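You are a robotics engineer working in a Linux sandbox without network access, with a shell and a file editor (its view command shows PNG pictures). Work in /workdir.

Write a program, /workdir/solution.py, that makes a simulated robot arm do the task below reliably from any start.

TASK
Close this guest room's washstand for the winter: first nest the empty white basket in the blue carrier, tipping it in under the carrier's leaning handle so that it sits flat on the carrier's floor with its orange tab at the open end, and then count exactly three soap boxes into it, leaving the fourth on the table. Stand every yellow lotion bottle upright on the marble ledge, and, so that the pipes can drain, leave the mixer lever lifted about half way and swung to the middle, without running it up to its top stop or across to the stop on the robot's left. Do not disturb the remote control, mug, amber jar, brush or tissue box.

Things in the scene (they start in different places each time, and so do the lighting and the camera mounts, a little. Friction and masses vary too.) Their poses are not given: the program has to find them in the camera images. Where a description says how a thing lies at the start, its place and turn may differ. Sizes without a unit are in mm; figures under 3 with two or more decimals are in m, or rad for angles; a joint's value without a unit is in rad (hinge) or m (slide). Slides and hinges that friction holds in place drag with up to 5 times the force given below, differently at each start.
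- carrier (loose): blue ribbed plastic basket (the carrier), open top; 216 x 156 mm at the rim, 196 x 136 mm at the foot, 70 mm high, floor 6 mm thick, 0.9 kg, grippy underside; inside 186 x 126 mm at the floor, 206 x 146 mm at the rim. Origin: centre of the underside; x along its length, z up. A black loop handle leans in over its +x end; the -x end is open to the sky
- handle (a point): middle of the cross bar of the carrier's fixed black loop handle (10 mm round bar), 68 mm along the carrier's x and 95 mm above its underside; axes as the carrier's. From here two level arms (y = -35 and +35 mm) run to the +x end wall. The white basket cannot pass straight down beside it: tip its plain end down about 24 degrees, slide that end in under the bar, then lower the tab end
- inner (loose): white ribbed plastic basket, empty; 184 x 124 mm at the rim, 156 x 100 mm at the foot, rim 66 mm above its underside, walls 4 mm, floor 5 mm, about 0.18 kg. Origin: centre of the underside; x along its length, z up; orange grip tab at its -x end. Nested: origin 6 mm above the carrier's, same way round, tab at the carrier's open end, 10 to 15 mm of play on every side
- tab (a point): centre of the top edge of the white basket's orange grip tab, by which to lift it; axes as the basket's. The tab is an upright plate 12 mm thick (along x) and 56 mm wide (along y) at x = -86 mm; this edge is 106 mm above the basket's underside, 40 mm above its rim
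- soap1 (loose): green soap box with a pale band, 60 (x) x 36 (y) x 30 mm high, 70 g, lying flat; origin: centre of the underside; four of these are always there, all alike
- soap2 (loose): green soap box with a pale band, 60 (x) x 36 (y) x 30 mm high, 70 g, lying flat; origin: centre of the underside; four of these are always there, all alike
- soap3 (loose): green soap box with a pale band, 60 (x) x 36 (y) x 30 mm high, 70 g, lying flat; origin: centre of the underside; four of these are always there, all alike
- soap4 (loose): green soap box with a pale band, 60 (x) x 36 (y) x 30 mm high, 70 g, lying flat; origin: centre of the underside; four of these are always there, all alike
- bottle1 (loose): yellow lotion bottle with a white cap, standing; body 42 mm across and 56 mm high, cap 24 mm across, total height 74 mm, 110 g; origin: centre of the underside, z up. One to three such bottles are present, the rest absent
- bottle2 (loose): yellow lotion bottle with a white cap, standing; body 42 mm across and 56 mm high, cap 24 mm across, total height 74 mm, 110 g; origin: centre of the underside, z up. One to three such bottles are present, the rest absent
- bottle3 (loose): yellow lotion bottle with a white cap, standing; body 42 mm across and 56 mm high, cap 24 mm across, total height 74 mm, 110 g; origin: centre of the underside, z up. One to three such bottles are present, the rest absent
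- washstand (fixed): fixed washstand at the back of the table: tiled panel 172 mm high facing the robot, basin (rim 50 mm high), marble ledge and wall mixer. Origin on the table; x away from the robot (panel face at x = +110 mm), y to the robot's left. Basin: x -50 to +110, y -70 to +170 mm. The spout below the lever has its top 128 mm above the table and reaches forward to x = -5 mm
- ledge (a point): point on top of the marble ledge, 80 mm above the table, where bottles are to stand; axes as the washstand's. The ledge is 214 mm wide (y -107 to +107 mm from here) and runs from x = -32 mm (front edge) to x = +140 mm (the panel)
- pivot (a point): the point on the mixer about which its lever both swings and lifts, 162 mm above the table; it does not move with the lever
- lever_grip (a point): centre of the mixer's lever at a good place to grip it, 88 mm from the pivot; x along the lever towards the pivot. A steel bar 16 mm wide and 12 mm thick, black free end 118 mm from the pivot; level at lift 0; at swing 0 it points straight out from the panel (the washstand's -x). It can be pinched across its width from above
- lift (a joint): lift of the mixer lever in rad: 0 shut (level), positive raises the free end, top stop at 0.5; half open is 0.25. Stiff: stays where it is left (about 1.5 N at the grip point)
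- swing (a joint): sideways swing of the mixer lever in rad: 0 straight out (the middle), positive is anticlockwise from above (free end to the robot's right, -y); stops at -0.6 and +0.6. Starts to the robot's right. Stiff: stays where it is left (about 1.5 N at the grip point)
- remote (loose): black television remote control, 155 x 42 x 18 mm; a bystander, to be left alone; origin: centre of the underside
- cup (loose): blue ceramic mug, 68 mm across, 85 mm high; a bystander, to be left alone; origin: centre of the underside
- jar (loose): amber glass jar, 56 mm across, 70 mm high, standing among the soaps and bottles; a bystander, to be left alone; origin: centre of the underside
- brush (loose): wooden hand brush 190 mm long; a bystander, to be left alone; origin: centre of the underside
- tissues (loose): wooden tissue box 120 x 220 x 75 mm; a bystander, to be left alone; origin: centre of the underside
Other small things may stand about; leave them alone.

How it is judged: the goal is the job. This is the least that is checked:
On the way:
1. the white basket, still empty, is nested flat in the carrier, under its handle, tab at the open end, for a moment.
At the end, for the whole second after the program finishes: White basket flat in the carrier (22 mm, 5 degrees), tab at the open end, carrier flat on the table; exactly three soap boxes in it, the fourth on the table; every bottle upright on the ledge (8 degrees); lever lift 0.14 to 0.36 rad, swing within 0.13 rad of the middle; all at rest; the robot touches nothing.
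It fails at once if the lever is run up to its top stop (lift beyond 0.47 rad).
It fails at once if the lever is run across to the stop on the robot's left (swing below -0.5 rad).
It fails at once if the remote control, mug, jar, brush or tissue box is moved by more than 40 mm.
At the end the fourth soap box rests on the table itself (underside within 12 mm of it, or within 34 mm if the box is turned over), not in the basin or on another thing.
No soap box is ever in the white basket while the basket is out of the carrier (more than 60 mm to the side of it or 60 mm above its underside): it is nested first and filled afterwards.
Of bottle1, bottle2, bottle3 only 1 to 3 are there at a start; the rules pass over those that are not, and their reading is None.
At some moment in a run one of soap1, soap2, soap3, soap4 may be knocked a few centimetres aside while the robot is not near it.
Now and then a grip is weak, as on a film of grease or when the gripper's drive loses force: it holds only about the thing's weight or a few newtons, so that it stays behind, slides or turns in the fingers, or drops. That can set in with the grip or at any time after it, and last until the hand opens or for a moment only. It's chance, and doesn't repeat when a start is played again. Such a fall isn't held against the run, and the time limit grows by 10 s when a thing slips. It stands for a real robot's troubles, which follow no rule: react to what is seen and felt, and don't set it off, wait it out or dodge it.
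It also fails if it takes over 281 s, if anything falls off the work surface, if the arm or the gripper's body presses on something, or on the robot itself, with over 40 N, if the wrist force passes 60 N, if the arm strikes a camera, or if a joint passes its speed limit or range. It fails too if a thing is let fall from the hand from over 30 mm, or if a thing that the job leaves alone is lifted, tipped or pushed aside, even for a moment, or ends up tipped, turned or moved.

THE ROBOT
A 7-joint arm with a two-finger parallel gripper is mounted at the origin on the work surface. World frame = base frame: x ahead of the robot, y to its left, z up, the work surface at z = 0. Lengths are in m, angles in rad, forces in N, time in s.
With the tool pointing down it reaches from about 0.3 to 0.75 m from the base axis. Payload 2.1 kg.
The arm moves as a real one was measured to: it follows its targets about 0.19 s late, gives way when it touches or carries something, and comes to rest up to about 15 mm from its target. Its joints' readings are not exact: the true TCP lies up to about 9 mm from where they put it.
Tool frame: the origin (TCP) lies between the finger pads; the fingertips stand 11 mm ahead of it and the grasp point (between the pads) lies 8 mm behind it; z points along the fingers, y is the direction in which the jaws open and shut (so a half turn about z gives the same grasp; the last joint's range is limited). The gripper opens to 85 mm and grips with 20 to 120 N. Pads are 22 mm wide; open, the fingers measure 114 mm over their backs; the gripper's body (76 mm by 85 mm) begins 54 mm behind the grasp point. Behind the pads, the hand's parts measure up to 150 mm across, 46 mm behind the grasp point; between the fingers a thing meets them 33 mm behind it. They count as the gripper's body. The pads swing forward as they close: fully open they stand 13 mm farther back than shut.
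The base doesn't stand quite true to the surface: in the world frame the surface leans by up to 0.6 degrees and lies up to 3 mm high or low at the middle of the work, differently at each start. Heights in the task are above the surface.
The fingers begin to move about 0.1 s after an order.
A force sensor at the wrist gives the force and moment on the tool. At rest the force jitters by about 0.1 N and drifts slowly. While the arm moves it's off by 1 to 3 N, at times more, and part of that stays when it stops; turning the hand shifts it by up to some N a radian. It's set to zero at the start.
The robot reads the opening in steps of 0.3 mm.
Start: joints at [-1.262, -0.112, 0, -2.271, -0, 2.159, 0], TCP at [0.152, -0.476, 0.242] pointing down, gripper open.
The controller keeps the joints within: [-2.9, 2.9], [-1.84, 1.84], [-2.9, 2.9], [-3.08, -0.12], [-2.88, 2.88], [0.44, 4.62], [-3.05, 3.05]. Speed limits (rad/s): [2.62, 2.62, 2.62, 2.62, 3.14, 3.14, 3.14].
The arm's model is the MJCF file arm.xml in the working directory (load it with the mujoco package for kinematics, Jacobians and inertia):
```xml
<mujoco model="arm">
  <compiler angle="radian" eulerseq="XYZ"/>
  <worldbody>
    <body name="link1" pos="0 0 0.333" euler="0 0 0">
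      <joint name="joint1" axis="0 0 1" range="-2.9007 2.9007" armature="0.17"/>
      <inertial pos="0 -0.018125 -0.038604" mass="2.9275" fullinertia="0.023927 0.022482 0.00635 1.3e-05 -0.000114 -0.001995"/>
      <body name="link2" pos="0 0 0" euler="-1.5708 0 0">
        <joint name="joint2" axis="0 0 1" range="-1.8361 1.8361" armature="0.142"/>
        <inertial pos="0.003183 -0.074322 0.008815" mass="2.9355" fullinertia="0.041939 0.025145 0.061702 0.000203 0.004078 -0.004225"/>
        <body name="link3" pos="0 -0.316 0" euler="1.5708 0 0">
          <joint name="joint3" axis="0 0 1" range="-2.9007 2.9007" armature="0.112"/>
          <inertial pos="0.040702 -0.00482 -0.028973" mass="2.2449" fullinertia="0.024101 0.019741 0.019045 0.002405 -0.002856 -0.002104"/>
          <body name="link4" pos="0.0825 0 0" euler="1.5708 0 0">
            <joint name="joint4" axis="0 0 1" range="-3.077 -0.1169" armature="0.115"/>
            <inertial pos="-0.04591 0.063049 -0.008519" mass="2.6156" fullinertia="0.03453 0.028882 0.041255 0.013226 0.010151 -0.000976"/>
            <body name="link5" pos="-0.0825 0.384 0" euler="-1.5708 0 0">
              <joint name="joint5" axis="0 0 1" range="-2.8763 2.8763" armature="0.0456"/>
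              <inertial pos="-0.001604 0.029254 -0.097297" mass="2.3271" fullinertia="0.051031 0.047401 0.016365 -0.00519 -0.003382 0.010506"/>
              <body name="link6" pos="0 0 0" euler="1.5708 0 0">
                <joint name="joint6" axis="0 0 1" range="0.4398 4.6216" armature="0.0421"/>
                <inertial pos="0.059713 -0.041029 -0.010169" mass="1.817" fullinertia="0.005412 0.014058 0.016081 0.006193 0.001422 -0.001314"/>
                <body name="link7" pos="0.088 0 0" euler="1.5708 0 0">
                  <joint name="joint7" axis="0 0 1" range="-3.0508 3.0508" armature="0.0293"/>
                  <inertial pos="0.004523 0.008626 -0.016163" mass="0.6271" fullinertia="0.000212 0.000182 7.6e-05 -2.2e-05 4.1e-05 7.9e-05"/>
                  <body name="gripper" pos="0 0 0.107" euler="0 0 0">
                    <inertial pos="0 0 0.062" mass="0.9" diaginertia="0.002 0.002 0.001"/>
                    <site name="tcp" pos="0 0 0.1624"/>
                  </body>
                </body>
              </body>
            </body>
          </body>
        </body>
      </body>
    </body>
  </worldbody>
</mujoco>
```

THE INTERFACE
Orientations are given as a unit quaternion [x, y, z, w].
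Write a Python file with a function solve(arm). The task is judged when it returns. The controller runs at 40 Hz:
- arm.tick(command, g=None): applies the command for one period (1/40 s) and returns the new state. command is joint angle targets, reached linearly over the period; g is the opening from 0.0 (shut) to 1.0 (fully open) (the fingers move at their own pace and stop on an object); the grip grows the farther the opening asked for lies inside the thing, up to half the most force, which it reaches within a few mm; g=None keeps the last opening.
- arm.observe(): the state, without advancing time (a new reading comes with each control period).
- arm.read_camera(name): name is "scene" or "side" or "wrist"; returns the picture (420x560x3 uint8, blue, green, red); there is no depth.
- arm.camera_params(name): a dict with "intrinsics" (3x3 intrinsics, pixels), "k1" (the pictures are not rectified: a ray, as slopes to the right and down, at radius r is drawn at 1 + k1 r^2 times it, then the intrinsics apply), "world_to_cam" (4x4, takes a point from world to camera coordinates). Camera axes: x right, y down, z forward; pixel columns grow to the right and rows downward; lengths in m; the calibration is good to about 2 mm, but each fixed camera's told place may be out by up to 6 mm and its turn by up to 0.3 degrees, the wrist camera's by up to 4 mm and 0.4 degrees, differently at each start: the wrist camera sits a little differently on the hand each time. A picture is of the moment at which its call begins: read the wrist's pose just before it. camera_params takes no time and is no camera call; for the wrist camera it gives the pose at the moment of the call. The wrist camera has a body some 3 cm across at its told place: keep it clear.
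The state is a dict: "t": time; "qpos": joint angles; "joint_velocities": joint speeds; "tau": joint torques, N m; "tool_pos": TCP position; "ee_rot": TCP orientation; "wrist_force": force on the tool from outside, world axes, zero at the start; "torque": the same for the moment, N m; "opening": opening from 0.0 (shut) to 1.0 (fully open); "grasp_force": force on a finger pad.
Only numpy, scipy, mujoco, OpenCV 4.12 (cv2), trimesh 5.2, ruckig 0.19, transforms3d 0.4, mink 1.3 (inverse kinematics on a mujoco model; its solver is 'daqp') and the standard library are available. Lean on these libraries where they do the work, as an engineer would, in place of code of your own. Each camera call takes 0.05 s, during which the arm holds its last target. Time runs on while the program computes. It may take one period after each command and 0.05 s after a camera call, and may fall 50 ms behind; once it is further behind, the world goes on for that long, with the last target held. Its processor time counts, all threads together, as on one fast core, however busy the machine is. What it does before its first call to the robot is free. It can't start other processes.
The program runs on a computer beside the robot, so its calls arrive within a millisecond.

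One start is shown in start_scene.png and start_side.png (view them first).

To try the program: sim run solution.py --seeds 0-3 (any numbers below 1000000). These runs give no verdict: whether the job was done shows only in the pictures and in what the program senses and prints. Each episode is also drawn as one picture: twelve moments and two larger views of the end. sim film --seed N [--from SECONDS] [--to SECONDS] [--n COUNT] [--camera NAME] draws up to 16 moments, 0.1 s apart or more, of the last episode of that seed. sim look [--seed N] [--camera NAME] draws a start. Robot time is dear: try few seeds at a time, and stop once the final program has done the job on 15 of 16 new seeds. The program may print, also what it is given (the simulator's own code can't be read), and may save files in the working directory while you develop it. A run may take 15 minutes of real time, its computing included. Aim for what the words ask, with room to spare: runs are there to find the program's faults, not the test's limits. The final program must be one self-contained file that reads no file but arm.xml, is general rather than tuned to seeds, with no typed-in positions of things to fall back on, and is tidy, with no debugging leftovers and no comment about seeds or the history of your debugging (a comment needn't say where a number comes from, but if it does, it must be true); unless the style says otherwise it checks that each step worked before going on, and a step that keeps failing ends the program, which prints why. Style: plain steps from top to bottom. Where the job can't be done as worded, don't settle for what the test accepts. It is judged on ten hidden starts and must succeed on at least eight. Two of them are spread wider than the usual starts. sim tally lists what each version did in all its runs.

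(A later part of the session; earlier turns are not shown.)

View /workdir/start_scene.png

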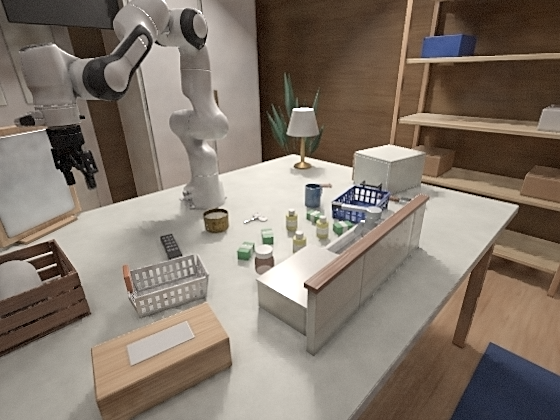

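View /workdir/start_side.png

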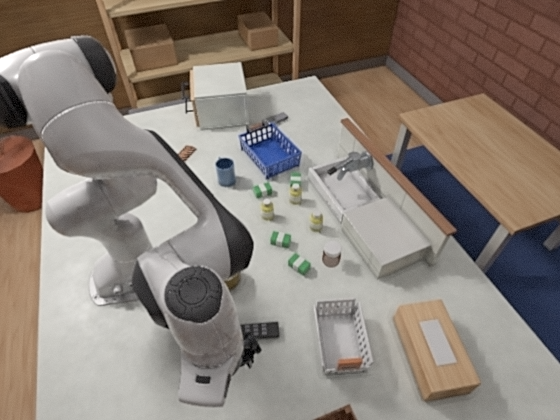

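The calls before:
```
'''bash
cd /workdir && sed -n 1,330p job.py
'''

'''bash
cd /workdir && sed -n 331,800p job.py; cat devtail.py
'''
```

```text


# ---------------------------------------------------------------- what is where

LOOK_HEIGHT = 0.2
# Hand places from which the wrist camera covers the table in reach, the washstand, and the corners of the table.
TABLE_SURVEY = [(0.44, -0.40, 0.35), (0.44, -0.15, 0.35), (0.44, 0.10, 0.35), (0.44, 0.35, 0.35)]
STAND_SURVEY = [(0.67, 0.12, 0.32), (0.67, -0.12, 0.32)]
CORNER_SURVEY = [(0.56, -0.42, 0.32), (0.36, -0.45, 0.35), (0.36, 0.0, 0.35), (0.36, 0.42, 0.35), (0.56, 0.40, 0.32)]
MIDDLE_SURVEY = [(0.53, -0.2, 0.35), (0.44, 0.0, 0.35), (0.53, 0.2, 0.35)]


def slab(x0, x1, y0, y1, z, step=6):
    """Points, in m, covering a level rectangle given in mm."""
    x, y = np.meshgrid(np.linspace(x0, x1, int((x1 - x0) / step) + 2), np.linspace(y0, y1, int((y1 - y0) / step) + 2))
    return MM * np.c_[x.ravel(), y.ravel(), np.full(x.size, z)]


def along(edges):
    return np.linspace(edges[:, 0], edges[:, 1], 36).reshape(-1, 3)


# Upper surfaces, which the hand has to keep clear of.
SOAP_TOP = slab(-30, 30, -18, 18, 30)
BOTTLE_TOP = np.vstack([ring(21, 56), ring(12, 74)])
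FALLEN_TOP = slab(-30, 44, -21, 21, 42)
JAR_TOP = np.vstack([ring(30, 70, 36), ring(15, 70)])
BASKET_TOP = np.vstack([along(BASKET_EDGES), slab(-92, -80, -28, 28, 106)])
CARRIER_TOP = np.vstack([along(CARRIER_EDGES), slab(63, 113, -40, 40, 100)])
STAND_TOP = np.vstack([slab(-62, 110, -302, -88, 80, 10), slab(-50, 110, -70, 170, 50, 10),
                       slab(104, 136, -330, 260, 172, 10)])
LEVER_TOP = slab(-120, 20, -9, 9, 7)


def survey(robot, places):
    """Views from the places, starting at the nearer end of the list."""
    if distance(pose(*places[-1]), robot.target) < distance(pose(*places[0]), robot.target):
        places = places[::-1]
    return [robot.look_from(pose(*place)) for place in places]


def within(T, frame, x0, x1, y0, y1):
    x, y, _ = apply(np.linalg.inv(frame), T[:3, 3]) / MM
    return x0 < x < x1 and y0 < y < y1


class Scene:
    """Poses of the things, from a survey with the wrist camera."""

    def __init__(self, robot):
        views = survey(robot, TABLE_SURVEY) + survey(robot, STAND_SURVEY)
        robot.camera_shift = calibrate_camera(views)
        views = [view.shift_camera(robot.camera_shift) for view in views]
        self.stand = find_stand(views[-2:])
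        try:
            self.find_loose_things(views, least_soaps=4)
        except Failure:
            views += survey(robot, CORNER_SURVEY)
            self.find_loose_things(views, least_soaps=3)
        self.fallen, self.shelved = [], []
        self.bottle_count = len(self.bottles)
        self.spots = [pose(*T[:3, 3]) for T in self.bottles + self.soaps]
        tops = [apply(T, JAR_TOP) for T in find_jars(views)]
        # The mug is whatever is blue outside the carrier; the remote control is dark and low.
        for colour, z, top in (("bluish", 0.075, 0.085), ("dark", 0.018, 0.02)):
            cells = cv2.morphologyEx(np.uint8(plan_view(views, colour, z) > 0.6), cv2.MORPH_OPEN, np.ones((3, 3)))
            cells = PLAN[::3, ::3][cells[::3, ::3] > 0]
            points = np.c_[cells, np.full(len(cells), top)]
            x, y, _ = np.abs(apply(np.linalg.inv(self.carrier), points)).T
            tops.append(points[(x > 0.135) | (y > 0.1)])
        self.bystanders = np.vstack(tops)

    def find_loose_things(self, views, least_soaps):
        self.soaps = find_soaps(views, 0.0, 4 * MM)[:4]
        if len(self.soaps) < least_soaps:
            raise Failure(f"only {len(self.soaps)} soap boxes were found")
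        self.table = float(np.clip(np.median([T[2, 3] for T in self.soaps]), -6 * MM, 6 * MM))
        self.soaps = [at_height(T, self.table) for T in self.soaps]
        self.bottles = find_bottles(views, self.table)
        if not self.bottles:
            raise Failure("no bottle was found")
        self.basket = find_basket(views, self.table)[0]
        self.carrier = find_carrier(views, self.table)

    def obstacles(self, without=None):
        """Points on the upper surfaces of everything known, but for the thing at pose `without`."""
        things = [(self.stand, STAND_TOP), (self.carrier, CARRIER_TOP), (self.basket, BASKET_TOP)]
        things += [(lever_pose(self.stand, swing, 0.0), LEVER_TOP) for swing in (0.15, 0.3, 0.45, 0.6)]
        things += [(T, SOAP_TOP) for T in self.soaps] + [(T, FALLEN_TOP) for T in self.fallen]
        things += [(T, BOTTLE_TOP) for T in self.bottles + self.shelved]
        return np.vstack([self.bystanders] + [apply(T, top) for T, top in things if T is not without])

    def on_table(self, things):
        """Those of the things that are neither in the carrier nor on the washstand."""
        return [T for T in things
                if not within(T, self.carrier, -108, 108, -78, 78) and not within(T, self.stand, -55, 140, -302, 170)]

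    def on_ledge(self, things):
        return [T for T in things if within(T, self.stand @ LEDGE, -32, 140, -107, 107)]

    def without_shelved(self, view):
        for T in self.shelved:
            view.hide(apply(T, BOTTLE))
        return view

    def resurvey(self, robot, places=MIDDLE_SURVEY):
        """Look again for the soap boxes and bottles on the table."""
        views = [self.without_shelved(view) for view in survey(robot, places)]
        self.soaps = self.on_table(find_soaps(views, self.table))
        self.bottles = self.on_table(find_bottles(views, self.table))
        self.fallen = self.on_table(find_fallen_bottles(views, self.table, self.bottles))

    def look_closely(self, robot, things, thing, T):
        """Look down from above hand pose T and update the things in sight.

        Returns the new index in the list `things` of the one that was at pose `thing`, or None if it is not seen."""
        index = next(i for i, other in enumerate(things) if other is thing)
        view = self.without_shelved(robot.look_from(pose(*thing[:2, 3], thing[2, 3] + LOOK_HEIGHT, yaw_of(T))))
        soaps = [fit_edges([view], SOAP_EDGES, soap, z_spread=0.1 * MM) for soap in find_soaps([view], self.table)]
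        bottles = find_bottles([view], self.table)
        update(self.soaps, self.on_table(soaps))
        update(self.bottles, self.on_table(bottles))
        if things is self.fallen:
            update(self.fallen, find_fallen_bottles([view], thing[2, 3], bottles + self.shelved))
        return None if things[index] is thing else index


def update(known, found):
    """Replace known poses by the nearest of those newly found."""
    old, new = set(range(len(known))), set(range(len(found)))
    for gap, i, j in sorted((distance(known[i], found[j]), i, j) for i in old for j in new):
        if gap < 70 * MM and i in old and j in new:
            known[i] = found[j]
            old.remove(i)
            new.remove(j)


# ---------------------------------------------------------------- picking and carrying

ENOUGH_ROOM = 3 * MM
FIRM_GRIP = 35.0


def fingertip(gap):
    """Height of the fingertips in the hand's frame; the pads swing back as they open."""
    return MM * (46.3 - np.sqrt(57.5 ** 2 - (gap / MM / 2 - 5.5) ** 2))


def clearance(T, gap, points):
    """Least distance from the points to the hand at pose T, and to its way out along its axis."""
    x, y, z = apply(np.linalg.inv(T), points[np.hypot(*(points[:, :2] - T[:2, 3]).T) < 0.25]).T / MM
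    half, tip = gap / MM / 2, fingertip(gap) / MM
    # Middle and half size along x, half size along y, underside: pads, their backs, knuckles, body, links, camera, wrist.
    parts = np.array([[0, 11, half + 8, tip], [0, 11, half + 15, tip + 10], [0, 20, half + 33, tip + 42],
                      [0, 38, 45, 62], [0, 20, 66, 62], [-65, 27, 28, 112], [0, 50, 50, 160]])[..., None]
    outside = np.stack([np.abs(x - parts[:, 0]) - parts[:, 1], np.abs(y) - parts[:, 2], parts[:, 3] - z])
    gaps = np.linalg.norm(np.maximum(outside, 0), axis=0) + np.minimum(outside.max(0), 0)
    return MM * gaps.min(initial=50)


def way_out(T, z, along_axis=0.11):
    """Hand poses that lead from T up to height z: first back along the hand's axis, then straight up."""
    back = T @ pose(z=np.clip((z - T[2, 3]) / T[2, 2], 0, along_axis))
    return [back, at_height(back, max(z, back[2, 3]))]


def best_pose(robot, options, gap, points):
    """The reachable hand pose with most room, preferring an upright hand and little turning, and its room.

    The room is minus infinity if none is in reach."""
    def merit(option):
        T, room = option
        turn = abs(robot.wrist_yaw(T) - robot.wrist_yaw(robot.target))
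        twist = abs(robot.wrist_yaw(T) - np.arctan2(T[1, 3], T[0, 3]))
        return min(room / MM, 12) - 10 * np.arccos(min(T[2, 2], 1)) - 0.3 * turn - 0.3 * twist
    for T, room in sorted(((T, clearance(T, gap, points)) for T in options), key=merit, reverse=True):
        if all(robot.reaches(P) for P in [T, *way_out(T, LOOK_HEIGHT)]):
            return T, room
    return options[0], -np.inf


def grip(robot, T, gap, width):
    """Come down to hand pose T and close. Returns whether something of that width is firmly held."""
    robot.set_gap(gap, wait=False)
    robot.move(*way_out(T, max(robot.target[2, 3] - 0.02, T[2, 3] + 0.09))[::-1], T @ pose(z=0.055),
               speed=0.2, may_detour=True)
    robot.settle()
    pushed = robot.pushed(6)
    for _ in range(3):
        arrived = robot.move(T, speed=0.07, stop=pushed)
        robot.hold(0.15, integrate=arrived)
        if arrived or pushed():
            break
    for _ in range(3):
        if np.linalg.norm(robot.hand[:3, 3] - T[:3, 3]) > 4 * MM:
            break
        robot.set_gap(0, wait=False)
        robot.hold(0.45 + 8 * (gap - width), integrate=False)
        if abs(robot.gap - width) > 7 * MM:
            break
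        if robot.state["grasp_force"] > FIRM_GRIP:
            return True
        print("The grip feels weak; gripping again.")
        robot.set_gap(gap)
        robot.settle()
    let_go(robot, gap)
    return False


def let_go(robot, gap):
    """Open to the gap and draw back to looking height."""
    robot.set_gap(gap)
    T = robot.target
    robot.move(T @ pose(z=0.02), speed=0.08)
    robot.move(*way_out(T, max(LOOK_HEIGHT, T[2, 3] + 0.06)), speed=0.25)


def slipped(robot):
    """A test for the fingers having moved from where they now hold a thing."""
    gap = robot.gap
    return lambda: abs(robot.gap - gap) > 5 * MM


def empty_handed(robot):
    """After a slip: let the fingers finish closing, and tell whether they met nothing."""
    robot.hold(0.7)
    return robot.gap < 4 * MM


def route(scene, start, end, radius):
    """Way points from start to end that keep a given distance in front of the washstand."""
    to_stand = np.linalg.inv(scene.stand)
    a, b = apply(to_stand, start), apply(to_stand, end)
    lane, low, high = -0.07 - radius, -0.302 - radius, 0.17 + radius
    line = np.linspace(a, b, 40)
    if not np.any((line[:, 0] > lane) & (line[:, 1] > low) & (line[:, 1] < high)):
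        return [start, end]
    turns = [apply(scene.stand, [lane, np.clip(p[1], low, high), p[2]]) for p in (a, b) if p[0] > lane]
    return [start, *turns, end]


def carrying_way(robot, scene, held, place, radius, margin, points, along_axis):
    """Hand poses that take the thing held over the obstacle points, to above where hand pose `place` puts it."""
    start, goal = robot.target @ held, place @ held
    way = route(scene, start[:3, 3], goal[:3, 3], radius)
    track = np.vstack([np.linspace(a, b, 25) for a, b in zip(way, way[1:])])[:, :2]
    below = (cKDTree(track).query(points[:, :2])[0] < radius - 0.035) & (points[:, 2] < 0.16)
    height = max(points[below, 2].max(initial=0.075), goal[2, 3]) + margin + min(0.1 * np.hypot(*start[:2, 2]), 0.04)
    lift = way_out(robot.target, robot.target[2, 3] + height - start[2, 3], along_axis)
    last = raised(place, height - goal[2, 3])
    first_turn, last_turn = robot.coordinates(lift[-1])[3:], robot.coordinates(last)[3:]
    covered = np.cumsum(np.linalg.norm(np.diff(way, axis=0), axis=1) + 1e-6)
    turns = []
    for point, part in zip(way[1:-1], covered / covered[-1]):
        turn = pose(0, 0, 0, *(first_turn + part * (last_turn - first_turn)))
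        turns.append(pose(*([*point[:2], height] - (turn @ held)[:3, 3])) @ turn)
    return [*lift, *turns, last]


def carry(robot, scene, held, place, radius=0.085, thing=None, along_axis=0.11):
    """Carry the thing held (its pose in the hand's frame) to above hand pose `place`.

    Returns False, with the hand empty and up, if the thing falls or has to be put back."""
    points, picked, gap = scene.obstacles(thing), robot.target, robot.gap
    # A thing that has shifted in the fingers may hang lower, so it is carried on with a larger margin.
    for margin in (0.03, radius - 0.02, radius - 0.02):
        lost = slipped(robot)
        arrived = robot.move(raised(robot.target, 0.008), speed=0.06, stop=lost)
        if arrived:
            way = carrying_way(robot, scene, held, place, radius, margin, points, along_axis)
            arrived = robot.move(*way, speed=0.22, turn_speed=1.4, stop=lost, may_detour=True)
        if arrived and not lost():
            return True
        print("The grip has slipped.")
        if empty_handed(robot):
            robot.move(*way_out(robot.target, max(LOOK_HEIGHT, robot.target[2, 3] + 0.03)), speed=0.2)
            return False
        if distance(robot.target, picked) < 0.015:
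            set_down(robot, picked)
            let_go(robot, gap + 15 * MM)
            return False
    raise Failure("the thing in the hand keeps shifting in the fingers")


def set_down(robot, place):
    """Lower the thing held towards hand pose `place` until it is borne."""
    robot.hold(0.3)
    if robot.target[2, 3] > place[2, 3] + 0.04:
        if not robot.move(raised(place, 0.02), speed=0.08, stop=robot.pushed(6)):
            robot.move(raised(robot.hand, 0.008), speed=0.08)
    robot.feel_down(raised(place, -0.01))


def move_aside(robot, scene, things, index, grips, gap, width, plan_grip):
    """Move a thing that cannot be gripped as the job needs to a free spot on the table where it can."""
    thing = things[index]
    points = scene.obstacles(thing)
    T, room = best_pose(robot, grips, gap, points)
    if room < ENOUGH_ROOM:
        return False
    held = np.linalg.inv(T) @ thing
    free = [spot for spot in scene.spots if np.hypot(*(points[:, :2] - spot[:2, 3]).T).min() > 48 * MM]
    goals = [spot @ pose(yaw=yaw) for spot in free for yaw in np.arange(8) * np.pi / 4]
    goals = [goal for goal in goals if clearance(goal @ np.linalg.inv(held), gap, points) > 2 * ENOUGH_ROOM
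             and robot.reaches(goal @ np.linalg.inv(held))]
    goal = next((goal for goal in goals if plan_grip(robot, goal, points)[1] > 2 * ENOUGH_ROOM), None)
    if goal is None or not grip(robot, T, gap, width):
        return False
    del things[index]
    if not carry(robot, scene, held, goal @ np.linalg.inv(held)):
        return False
    set_down(robot, goal @ np.linalg.inv(held))
    let_go(robot, gap)
    things.append(goal)
    return True


# ---------------------------------------------------------------- step 1: nest the basket

TAB_GAP = 45 * MM
# The basket's way in: x and z of its origin in the carrier's frame, in mm, and its tilt in degrees.
WAY_IN = [pose(x * MM, 0, z * MM, pitch=np.radians(tilt)) for x, z, tilt in
          [(-57, 125, 24), (-57, 61, 24), (-32, 53, 24), (-19, 43, 20), (-13, 28, 12), (-6, 19, 3), (-5, 17, 0)]]
NESTED = pose(-5 * MM, 0, 6 * MM)


def look_at_both_ends(robot, T, hand_yaw):
    """Two views of the basket or the carrier, from above its two ends."""
    ends = [pose(*at_height(T @ pose(x), 0.25)[:3, 3], hand_yaw) @ pose(0.035) for x in (-0.05, 0.05)]
    return [robot.look_from(end) for end in sorted(ends, key=lambda end: distance(end, robot.target))]
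```

```text


def measure_basket(views, z):
    """The basket's pose in close views, whether it stands level at height z or askew."""
    try:
        T, fit = find_basket(views, z)
    except Failure:
        T, fit = None, 0
    if fit < 0.28 or abs(T[2, 3] - z) > 9 * MM:
        askew, askew_fit = find_basket(views, z, askew=True)
        if askew_fit > max(fit + 0.02, 0.23):
            T, fit = askew, askew_fit
    if fit < 0.19:
        raise Failure("the white basket was not found standing open side up")
    return T if T[2, 2] < np.cos(0.06) else pose(*T[:3, 3], yaw_of(T))


def locate_basket(robot, scene, side):
    """Measure the basket where it should be, or else search the table for it. Returns the close views."""
    for searched in (False, True):
        if searched:
            scene.basket = find_basket(survey(robot, TABLE_SURVEY + CORNER_SURVEY[::-2]), scene.table, askew=True)[0]
        in_carrier = distance(scene.basket, scene.carrier) < 0.06
        views = look_at_both_ends(robot, scene.basket, yaw_of(scene.basket @ side))
        try:
            found = measure_basket(views, (scene.carrier @ NESTED)[2, 3] if in_carrier else scene.table)
        except Failure:
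            if searched:
                raise
            continue
        moved, scene.basket = distance(found, scene.basket), found
        if moved > 0.06:
            views = look_at_both_ends(robot, found, yaw_of(found @ side))
            scene.basket = measure_basket(views, scene.table)
        return views


def is_nested(scene):
    T = np.linalg.inv(scene.carrier) @ scene.basket
    return distance(T, pose()) < 20 * MM and abs(T[2, 3] - NESTED[2, 3]) < 8 * MM and T[0, 0] > 0.97 and T[2, 2] > 0.997


def tab_side(robot, scene):
    """The hand's pose on the tab, in the basket's frame: of the two ways round, one that suits the carrier too."""
    sides = [TAB_MIDDLE @ pose(yaw=turn) for turn in (-np.pi / 2, np.pi / 2)]
    sides = [side for side in sides if all(robot.reaches(T @ side) for T in (scene.basket, scene.carrier @ WAY_IN[1]))]
    if not sides:
        raise Failure("the basket's tab is out of reach")
    return min(sides, key=lambda side: abs(yaw_of(scene.carrier @ side)))


def tab_rows(robot):
    """First and last picture rows of the tab held between the fingers."""
    view = robot.picture()
    column = int(view.project(view.hand[:3, 3])[0])
    rows = np.nonzero(view.mask("orange")[170:, column - 14:column + 14].mean(1) > 0.5)[0]
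    return np.percentile(rows, [0, 100]) if len(rows) else np.zeros(2)


def bring_basket(robot, scene, to_hand, home):
    """Carry the gripped basket to above the carrier. Returns whether it got there, sitting as it was gripped."""
    held, rows = np.linalg.inv(to_hand), tab_rows(robot)
    if carry(robot, scene, held, scene.carrier @ pose(-0.057, 0, 0.095) @ to_hand, 0.15, scene.basket, along_axis=0):
        if np.abs(tab_rows(robot) - rows).max() < 9:
            return True
        print("The basket has shifted in the fingers; setting it down for a new grip.")
        if carry(robot, scene, held, home @ to_hand, 0.15, scene.basket, along_axis=0):
            set_down(robot, home @ to_hand)
            let_go(robot, TAB_GAP)
    scene.basket = at_height(robot.target @ held, scene.table)
    return False


def tip_in(robot, scene, side, home):
    """Take the basket by its tab and try to tip it into the carrier. Leaves scene.basket where it should then be."""
    if not grip(robot, scene.basket @ side, TAB_GAP, 12 * MM):
        return
    # The pads centre and square the tab; the hand can only be off along it and in height.
    _, y, z = apply(np.linalg.inv(scene.basket), robot.hand[:3, 3]) - side[:3, 3]
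    to_hand = pose(0, y, z) @ side
    way = [scene.carrier @ T @ to_hand for T in WAY_IN]
    # A basket whose plain end is already down in the carrier joins the way in from there.
    x, y, z = apply(np.linalg.inv(scene.carrier) @ scene.basket, [0.092, 0, 0.066]) / MM
    if 20 < x < 103 and abs(y) < 20 and z < 88:
        nearest = np.argmin([np.linalg.norm(T[:3, 3] - robot.hand[:3, 3]) for T in way])
        way = way[1 if x < 58 else np.clip(nearest, 2, len(way) - 2):]
    elif not bring_basket(robot, scene, to_hand, home):
        return
    scene.basket = scene.carrier @ NESTED
    lost = slipped(robot)
    robot.move(way[0], speed=0.06, turn_speed=0.6)
    robot.hold(0.3)
    pushed = robot.pushed(10)
    if robot.move(*way[1:], speed=0.05, turn_speed=0.35, stop=lambda: lost() or pushed()):
        robot.feel_down(raised(way[-1], -0.02))
    elif not empty_handed(robot):
        robot.relax()
        robot.feel_down(raised(robot.target, -0.06), limit=3)
    let_go(robot, TAB_GAP)


def nest_basket(robot, scene):
    side = tab_side(robot, scene)
    scene.carrier = find_carrier(look_at_both_ends(robot, scene.carrier, yaw_of(scene.carrier @ side)), scene.table)
    locate_basket(robot, scene, side)
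    home = scene.basket
    for _ in range(4):
        tip_in(robot, scene, tab_side(robot, scene), home)
        views = locate_basket(robot, scene, side)
        if distance(scene.basket, scene.carrier) < 0.06:
            # The carrier may have been nudged.
            refit = fit_edges(views, CARRIER_EDGES, scene.carrier, z_spread=0.1 * MM, search=6 * MM)
            new, old = (edge_score(views, apply(T, CARRIER_EDGES), 1.0) for T in (refit, scene.carrier))
            if new > 1.2 * old:
                scene.carrier = refit
        if is_nested(scene):
            scene.basket = pose(*scene.basket[:2, 3], (scene.carrier @ NESTED)[2, 3], yaw_of(scene.basket))
            return
        print("The basket is not nested yet; trying again.")
    raise Failure("the basket could not be nested in the carrier")


# ---------------------------------------------------------------- step 2: bottles onto the ledge

BOTTLE_GAP = 62 * MM
LEDGE_SPOTS = [pose(x * MM, y * MM) for x in (18, 70) for y in (-62, 0, 62)]


def plan_bottle_grip(robot, bottle, points):
    options = [bottle @ pose(z=41 * MM, yaw=yaw, pitch=lean) for yaw in np.arange(24) * np.pi / 12 for lean in (0, -0.3, 0.3)]
    return best_pose(robot, options, BOTTLE_GAP, points)


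def plan_fallen_grip(robot, fallen, points):
    """The hand leans half a right angle towards the cap, so as to lean as far the other way once the bottle stands."""
    options = [fallen @ pose(6 * MM, 0, 23 * MM, pitch=np.pi / 4) @ pose(yaw=yaw) for yaw in (0, np.pi)]
    return best_pose(robot, options, BOTTLE_GAP, points)


def check_ledge(robot, scene):
    """Look at the ledge and note the bottles on it."""
    view = robot.look_from(scene.stand @ LEDGE @ pose(0.07, 0, 0.2))
    z = (scene.stand @ LEDGE)[2, 3]
    scene.shelved = scene.on_ledge(find_bottles([view], z))
    scene.fallen = scene.on_table(scene.fallen) + scene.on_ledge(find_fallen_bottles([view], z, scene.shelved))


def shelve_bottle(robot, scene):
    """Try to stand one more bottle on the ledge. Returns whether all went as planned."""
    standing = bool(scene.bottles)
    things, plan_grip = (scene.bottles, plan_bottle_grip) if standing else (scene.fallen, plan_fallen_grip)
    thing, T, room = max(((thing, *plan_grip(robot, thing, scene.obstacles(thing))) for thing in things), key=lambda p: p[2])
    index = scene.look_closely(robot, things, thing, T if standing else pose())
    if index is None:
        return False
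    thing = things[index]
    points = scene.obstacles(thing)
    T, room = plan_grip(robot, thing, points)
    if room < ENOUGH_ROOM and not standing:
        grips = [thing @ pose(0, 0, 21 * MM, yaw, lean) for yaw in (0, np.pi) for lean in (0, -0.3, 0.3)]
        return move_aside(robot, scene, things, index, grips, BOTTLE_GAP, 42 * MM, plan_grip)
    if room < 0:
        raise Failure("there is no room for the hand round a bottle")
    held = np.linalg.inv(T) @ (thing if standing else thing @ FALLEN)
    for spot in (scene.stand @ LEDGE @ spot for spot in LEDGE_SPOTS):
        if all(distance(spot, other) > 50 * MM for other in scene.shelved + scene.fallen if other is not thing):
            options = [spot @ pose(yaw=yaw) @ np.linalg.inv(held) for yaw in np.arange(24) * np.pi / 12]
            place, room = best_pose(robot, options, BOTTLE_GAP, points)
            if room > ENOUGH_ROOM:
                break
    else:
        raise Failure("there is no free spot in reach on the ledge")
    if not grip(robot, T, BOTTLE_GAP, 42 * MM):
        return False
    del things[index]
    if not carry(robot, scene, held, place):
        return False
    set_down(robot, place)
    let_go(robot, BOTTLE_GAP)
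    before = len(scene.shelved)
    check_ledge(robot, scene)
    return len(scene.shelved) > before


def shelve_bottles(robot, scene):
    for _ in range(9):
        if not (scene.bottles or scene.fallen):
            scene.resurvey(robot)
            if not (scene.bottles or scene.fallen):
                if len(scene.shelved) >= scene.bottle_count:
                    return
                scene.resurvey(robot, CORNER_SURVEY + MIDDLE_SURVEY[::-1])
                check_ledge(robot, scene)
        elif not shelve_bottle(robot, scene):
            print("A bottle did not reach the ledge; looking again.")
            scene.resurvey(robot)
            check_ledge(robot, scene)
    raise Failure(f"only {len(scene.shelved)} of {scene.bottle_count} bottles could be stood on the ledge")


# ---------------------------------------------------------------- step 3: three soap boxes into the basket

SOAP_GAP = 73 * MM
# Boxes lie crosswise in a row; the places after the first three are for when one has landed out of line.
SLOTS = [pose(x * MM, 0, 5 * MM, np.pi / 2) for x in (-47, -4, 39, *range(-47, 40, 6))]


def plan_soap_grip(robot, soap, points):
    """End to end, so that the jaws open across the basket."""
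    options = [soap @ pose(z=21 * MM, yaw=yaw, pitch=lean) for yaw in (-np.pi / 2, np.pi / 2) for lean in (0, -0.25, 0.25)]
    return best_pose(robot, options, SOAP_GAP, points)


def look_into_basket(robot, scene):
    """The green area in the basket, in box tops, and the pose of the emptiest slot."""
    view = robot.look_from(pose(*apply(scene.basket, [0, 0, LOOK_HEIGHT + 0.02]), yaw_of(robot.target)) @ pose(0.045))
    area = share([view], "green", apply(scene.basket, slab(-80, 80, -52, 52, 35, 2))) * 160 * 104 / (42 * 36)
    slots = [scene.basket @ slot for slot in SLOTS]
    return area, min(slots, key=lambda slot: max(share([view], "green", apply(slot, slab(-30, 30, -17, 17, 30, 3))), 0.04))


def take_soap(robot, scene):
    """Grip the soap box that has most room round it. Returns its pose and the hand's, or None."""
    for _ in range(4):
        plans = [(soap, *plan_soap_grip(robot, soap, scene.obstacles(soap))) for soap in scene.soaps]
        soap, T, _ = max(plans, key=lambda plan: plan[2])
        index = scene.look_closely(robot, scene.soaps, soap, T)
        if index is None:
            return None
        plans = [plan_soap_grip(robot, soap, scene.obstacles(soap)) for soap in scene.soaps]
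        (T, room), most = plans[index], max(room for _, room in plans)
        if room > ENOUGH_ROOM and room > min(most, 8 * MM) - MM:
            return (scene.soaps.pop(index), T) if grip(robot, T, SOAP_GAP, 60 * MM) else None
        if most <= ENOUGH_ROOM:
            def side_grips(soap):
                return [soap @ pose(x, 0, 22 * MM, yaw, lean)
                        for x in (0, -0.01, 0.01) for yaw in (0, np.pi) for lean in (0, -0.3, 0.3)]
            soap, T, _ = max(((soap, *best_pose(robot, side_grips(soap), 50 * MM, scene.obstacles(soap)))
                              for soap in scene.soaps), key=lambda plan: plan[2])
            index = scene.look_closely(robot, scene.soaps, soap, T)
            if index is None or not move_aside(robot, scene, scene.soaps, index, side_grips(scene.soaps[index]),
                                               50 * MM, 36 * MM, plan_soap_grip):
                return None
    return None


def pack_soaps(robot, scene):
    count, area, slot = 0, 0.0, scene.basket @ SLOTS[0]
    for _ in range(8):
        if not scene.soaps:
            raise Failure("no soap box lies flat on the table any more")
        taken, packed = take_soap(robot, scene), False
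        if taken:
            soap, T = taken
            held = np.linalg.inv(T) @ soap
            options = [slot @ pose(yaw=yaw) @ np.linalg.inv(held) for yaw in (0, np.pi)]
            options.sort(key=lambda place: -place[:3, 0] @ scene.basket[:3, 0])
            # An upright hand keeps its camera over the tab, inside the carrier's outline.
            if T[2, 2] > 0.999 and robot.reaches(options[0]):
                options = options[:1]
            place, _ = best_pose(robot, options, 68 * MM, scene.obstacles())
            released = False
            if carry(robot, scene, held, place):
                set_down(robot, place)
                released = robot.gap > 25 * MM
                let_go(robot, 68 * MM)
            before = area
            area, slot = look_into_basket(robot, scene)
            packed = area > before + (0.15 if released else 0.45)
            count += packed
        if not packed:
            print("A soap box did not reach the basket; looking again.")
        if not packed or count == 3:
            scene.resurvey(robot)
            count = min(count, 4 - len(scene.soaps))
        if count == 3:
            if not scene.soaps:
                print("The fourth soap box is not seen lying flat on the table.")
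            return
    raise Failure(f"only {count} soap boxes could be put in the basket")


# ---------------------------------------------------------------- step 4: the lever

LEVER_GOAL = np.array([0.0, 0.26])
LEVER_GRIP = pose(-80 * MM, pitch=-0.2)
LEVER_GAP = 44 * MM


def measure_lever(robot, scene):
    """The lever's frame, and its swing and lift, from two views."""
    places = [scene.stand @ pose(0.01, y, 0.28) for y in (-0.04, 0.11)]
    return find_lever([robot.look_from(T) for T in sorted(places, key=lambda T: distance(T, robot.target))], scene.stand)


def turn_lever(robot, lever, angles):
    """With the lever in the fingers, move the hand round the pivot until the lever is at its goal."""
    stand = lever @ np.linalg.inv(lever_pose(np.eye(4), *angles))
    held = np.linalg.inv(lever) @ robot.target
    offset = angles - lever_angles(stand, robot.hand[:3, 3])
    lost, pushed, aim = slipped(robot), robot.pushed(25), angles
    # The arm gives way under the lever's drag, so each push is followed by one for what is left.
    for _ in range(4):
        left = LEVER_GOAL - offset - lever_angles(stand, robot.hand[:3, 3])
        if np.abs(left).max() < 0.01:
            break
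        arc = [lever_pose(stand, *(aim + part * left)) @ held for part in np.linspace(0.2, 1, 5)]
        aim = aim + left
        if not robot.move(*arc, speed=0.03, stop=lambda: lost() or pushed(), integrate=False):
            break
        robot.hold(0.3, integrate=False)
    robot.relax()


def set_lever(robot, scene):
    for _ in range(5):
        lever, angles = measure_lever(robot, scene)
        if np.abs(angles - LEVER_GOAL).max() < 0.065:
            return angles
        if grip(robot, lever @ LEVER_GRIP, LEVER_GAP, 16 * MM):
            turn_lever(robot, lever, angles)
            let_go(robot, LEVER_GAP)
    raise Failure("the lever could not be set")


def solve(arm):
    robot = Robot(arm)
    try:
        scene = Scene(robot)
        nest_basket(robot, scene)
        shelve_bottles(robot, scene)
        pack_soaps(robot, scene)
        swing, lift = set_lever(robot, scene)
    except Failure as failure:
        print(f"Stopped: {failure}.")
        return
    print(f"Done: basket nested, 3 soap boxes in it, {len(scene.shelved)} bottle(s) on the ledge, "
          f"lever at swing {swing:.2f} and lift {lift:.2f} rad.")


import pickle as _pk, os as _os, time as _time
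np.set_printoptions(precision=3, suppress=True, linewidth=160)
_V, _L, _S = [], [], {}
def _wrap(name):
    fn = globals()[name]
    def w(*a, **k):
        t = _S['arm'].observe()['t']; r = fn(*a, **k)
        print(f"[{t:5.1f}-{_S['arm'].observe()['t']:5.1f}] {name} -> {np.round(np.asarray(r,float),4) if r is not None else ''}"); return r
    globals()[name] = w
for _n in _os.environ.get('WRAP','nest_basket shelve_bottles pack_soaps move_aside tab_rows tip_in').split(): _wrap(_n)
_pic = Robot.picture
def _picture(self):
    v = _pic(self); _V.append((self.state['t'], v.image, v.K, v.k1, v.mount, v.hand, self.camera_shift.copy())); return v
Robot.picture = _picture
_step = Robot.step
def _st(self, q, integrate=True):
    _step(self, q, integrate); s = self.state
    _L.append(np.r_[s['t'], s['tool_pos'], s['wrist_force'], s['torque'], s['opening'], s['grasp_force'], s['qpos'], self.recent[0]])
Robot.step = _st
_grip = grip
def grip(robot, T, gap, width):
    r = _grip(robot, T, gap, width); print(f"[{robot.state['t']:5.1f}] grip {r} w={robot.gap*1e3:.1f} F={robot.state['grasp_force']:.0f} room={_S.get('room',0)*1e3:.1f} lean={np.arccos(min(T[2,2],1)):.2f}"); return r
_bp = best_pose
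def best_pose(*a):
    r = _bp(*a); _S.setdefault('bp', {})[r[0].tobytes()] = r[1]; return r
_g2 = grip
def grip(robot, T, gap, width):
    _S['room'] = _S.get('bp', {}).get(T.tobytes(), np.nan); return _g2(robot, T, gap, width)
_sd = set_down
def set_down(robot, place):
    _sd(robot, place); print(f"[{robot.state['t']:5.1f}] set down at {(robot.hand[2,3]-place[2,3])*1e3:.1f}")
_isn = is_nested
def is_nested(scene):
    T = np.linalg.inv(scene.carrier) @ scene.basket; print('nested?', T[:3, 3] * 1e3, np.degrees([yaw_of(T), np.arccos(min(T[2, 2], 1))]).round(1)); return _isn(scene)
_solve = solve
def solve(arm):
    _S['arm'] = arm
    name = f'data/r{_os.getpid()}.pk'
    print(name)
    try: _solve(arm)
    finally:
        L = np.array(_L); g = L[:, 11]; w = (g > 1) & (g < 45) & (np.abs(np.gradient(L[:, 10])) < 0.004)
        if w.sum() > 8: print('weak at', np.unique(L[w, 0].astype(int)))
        _pk.dump((_V, np.array(_L)), open(name, 'wb'))
```

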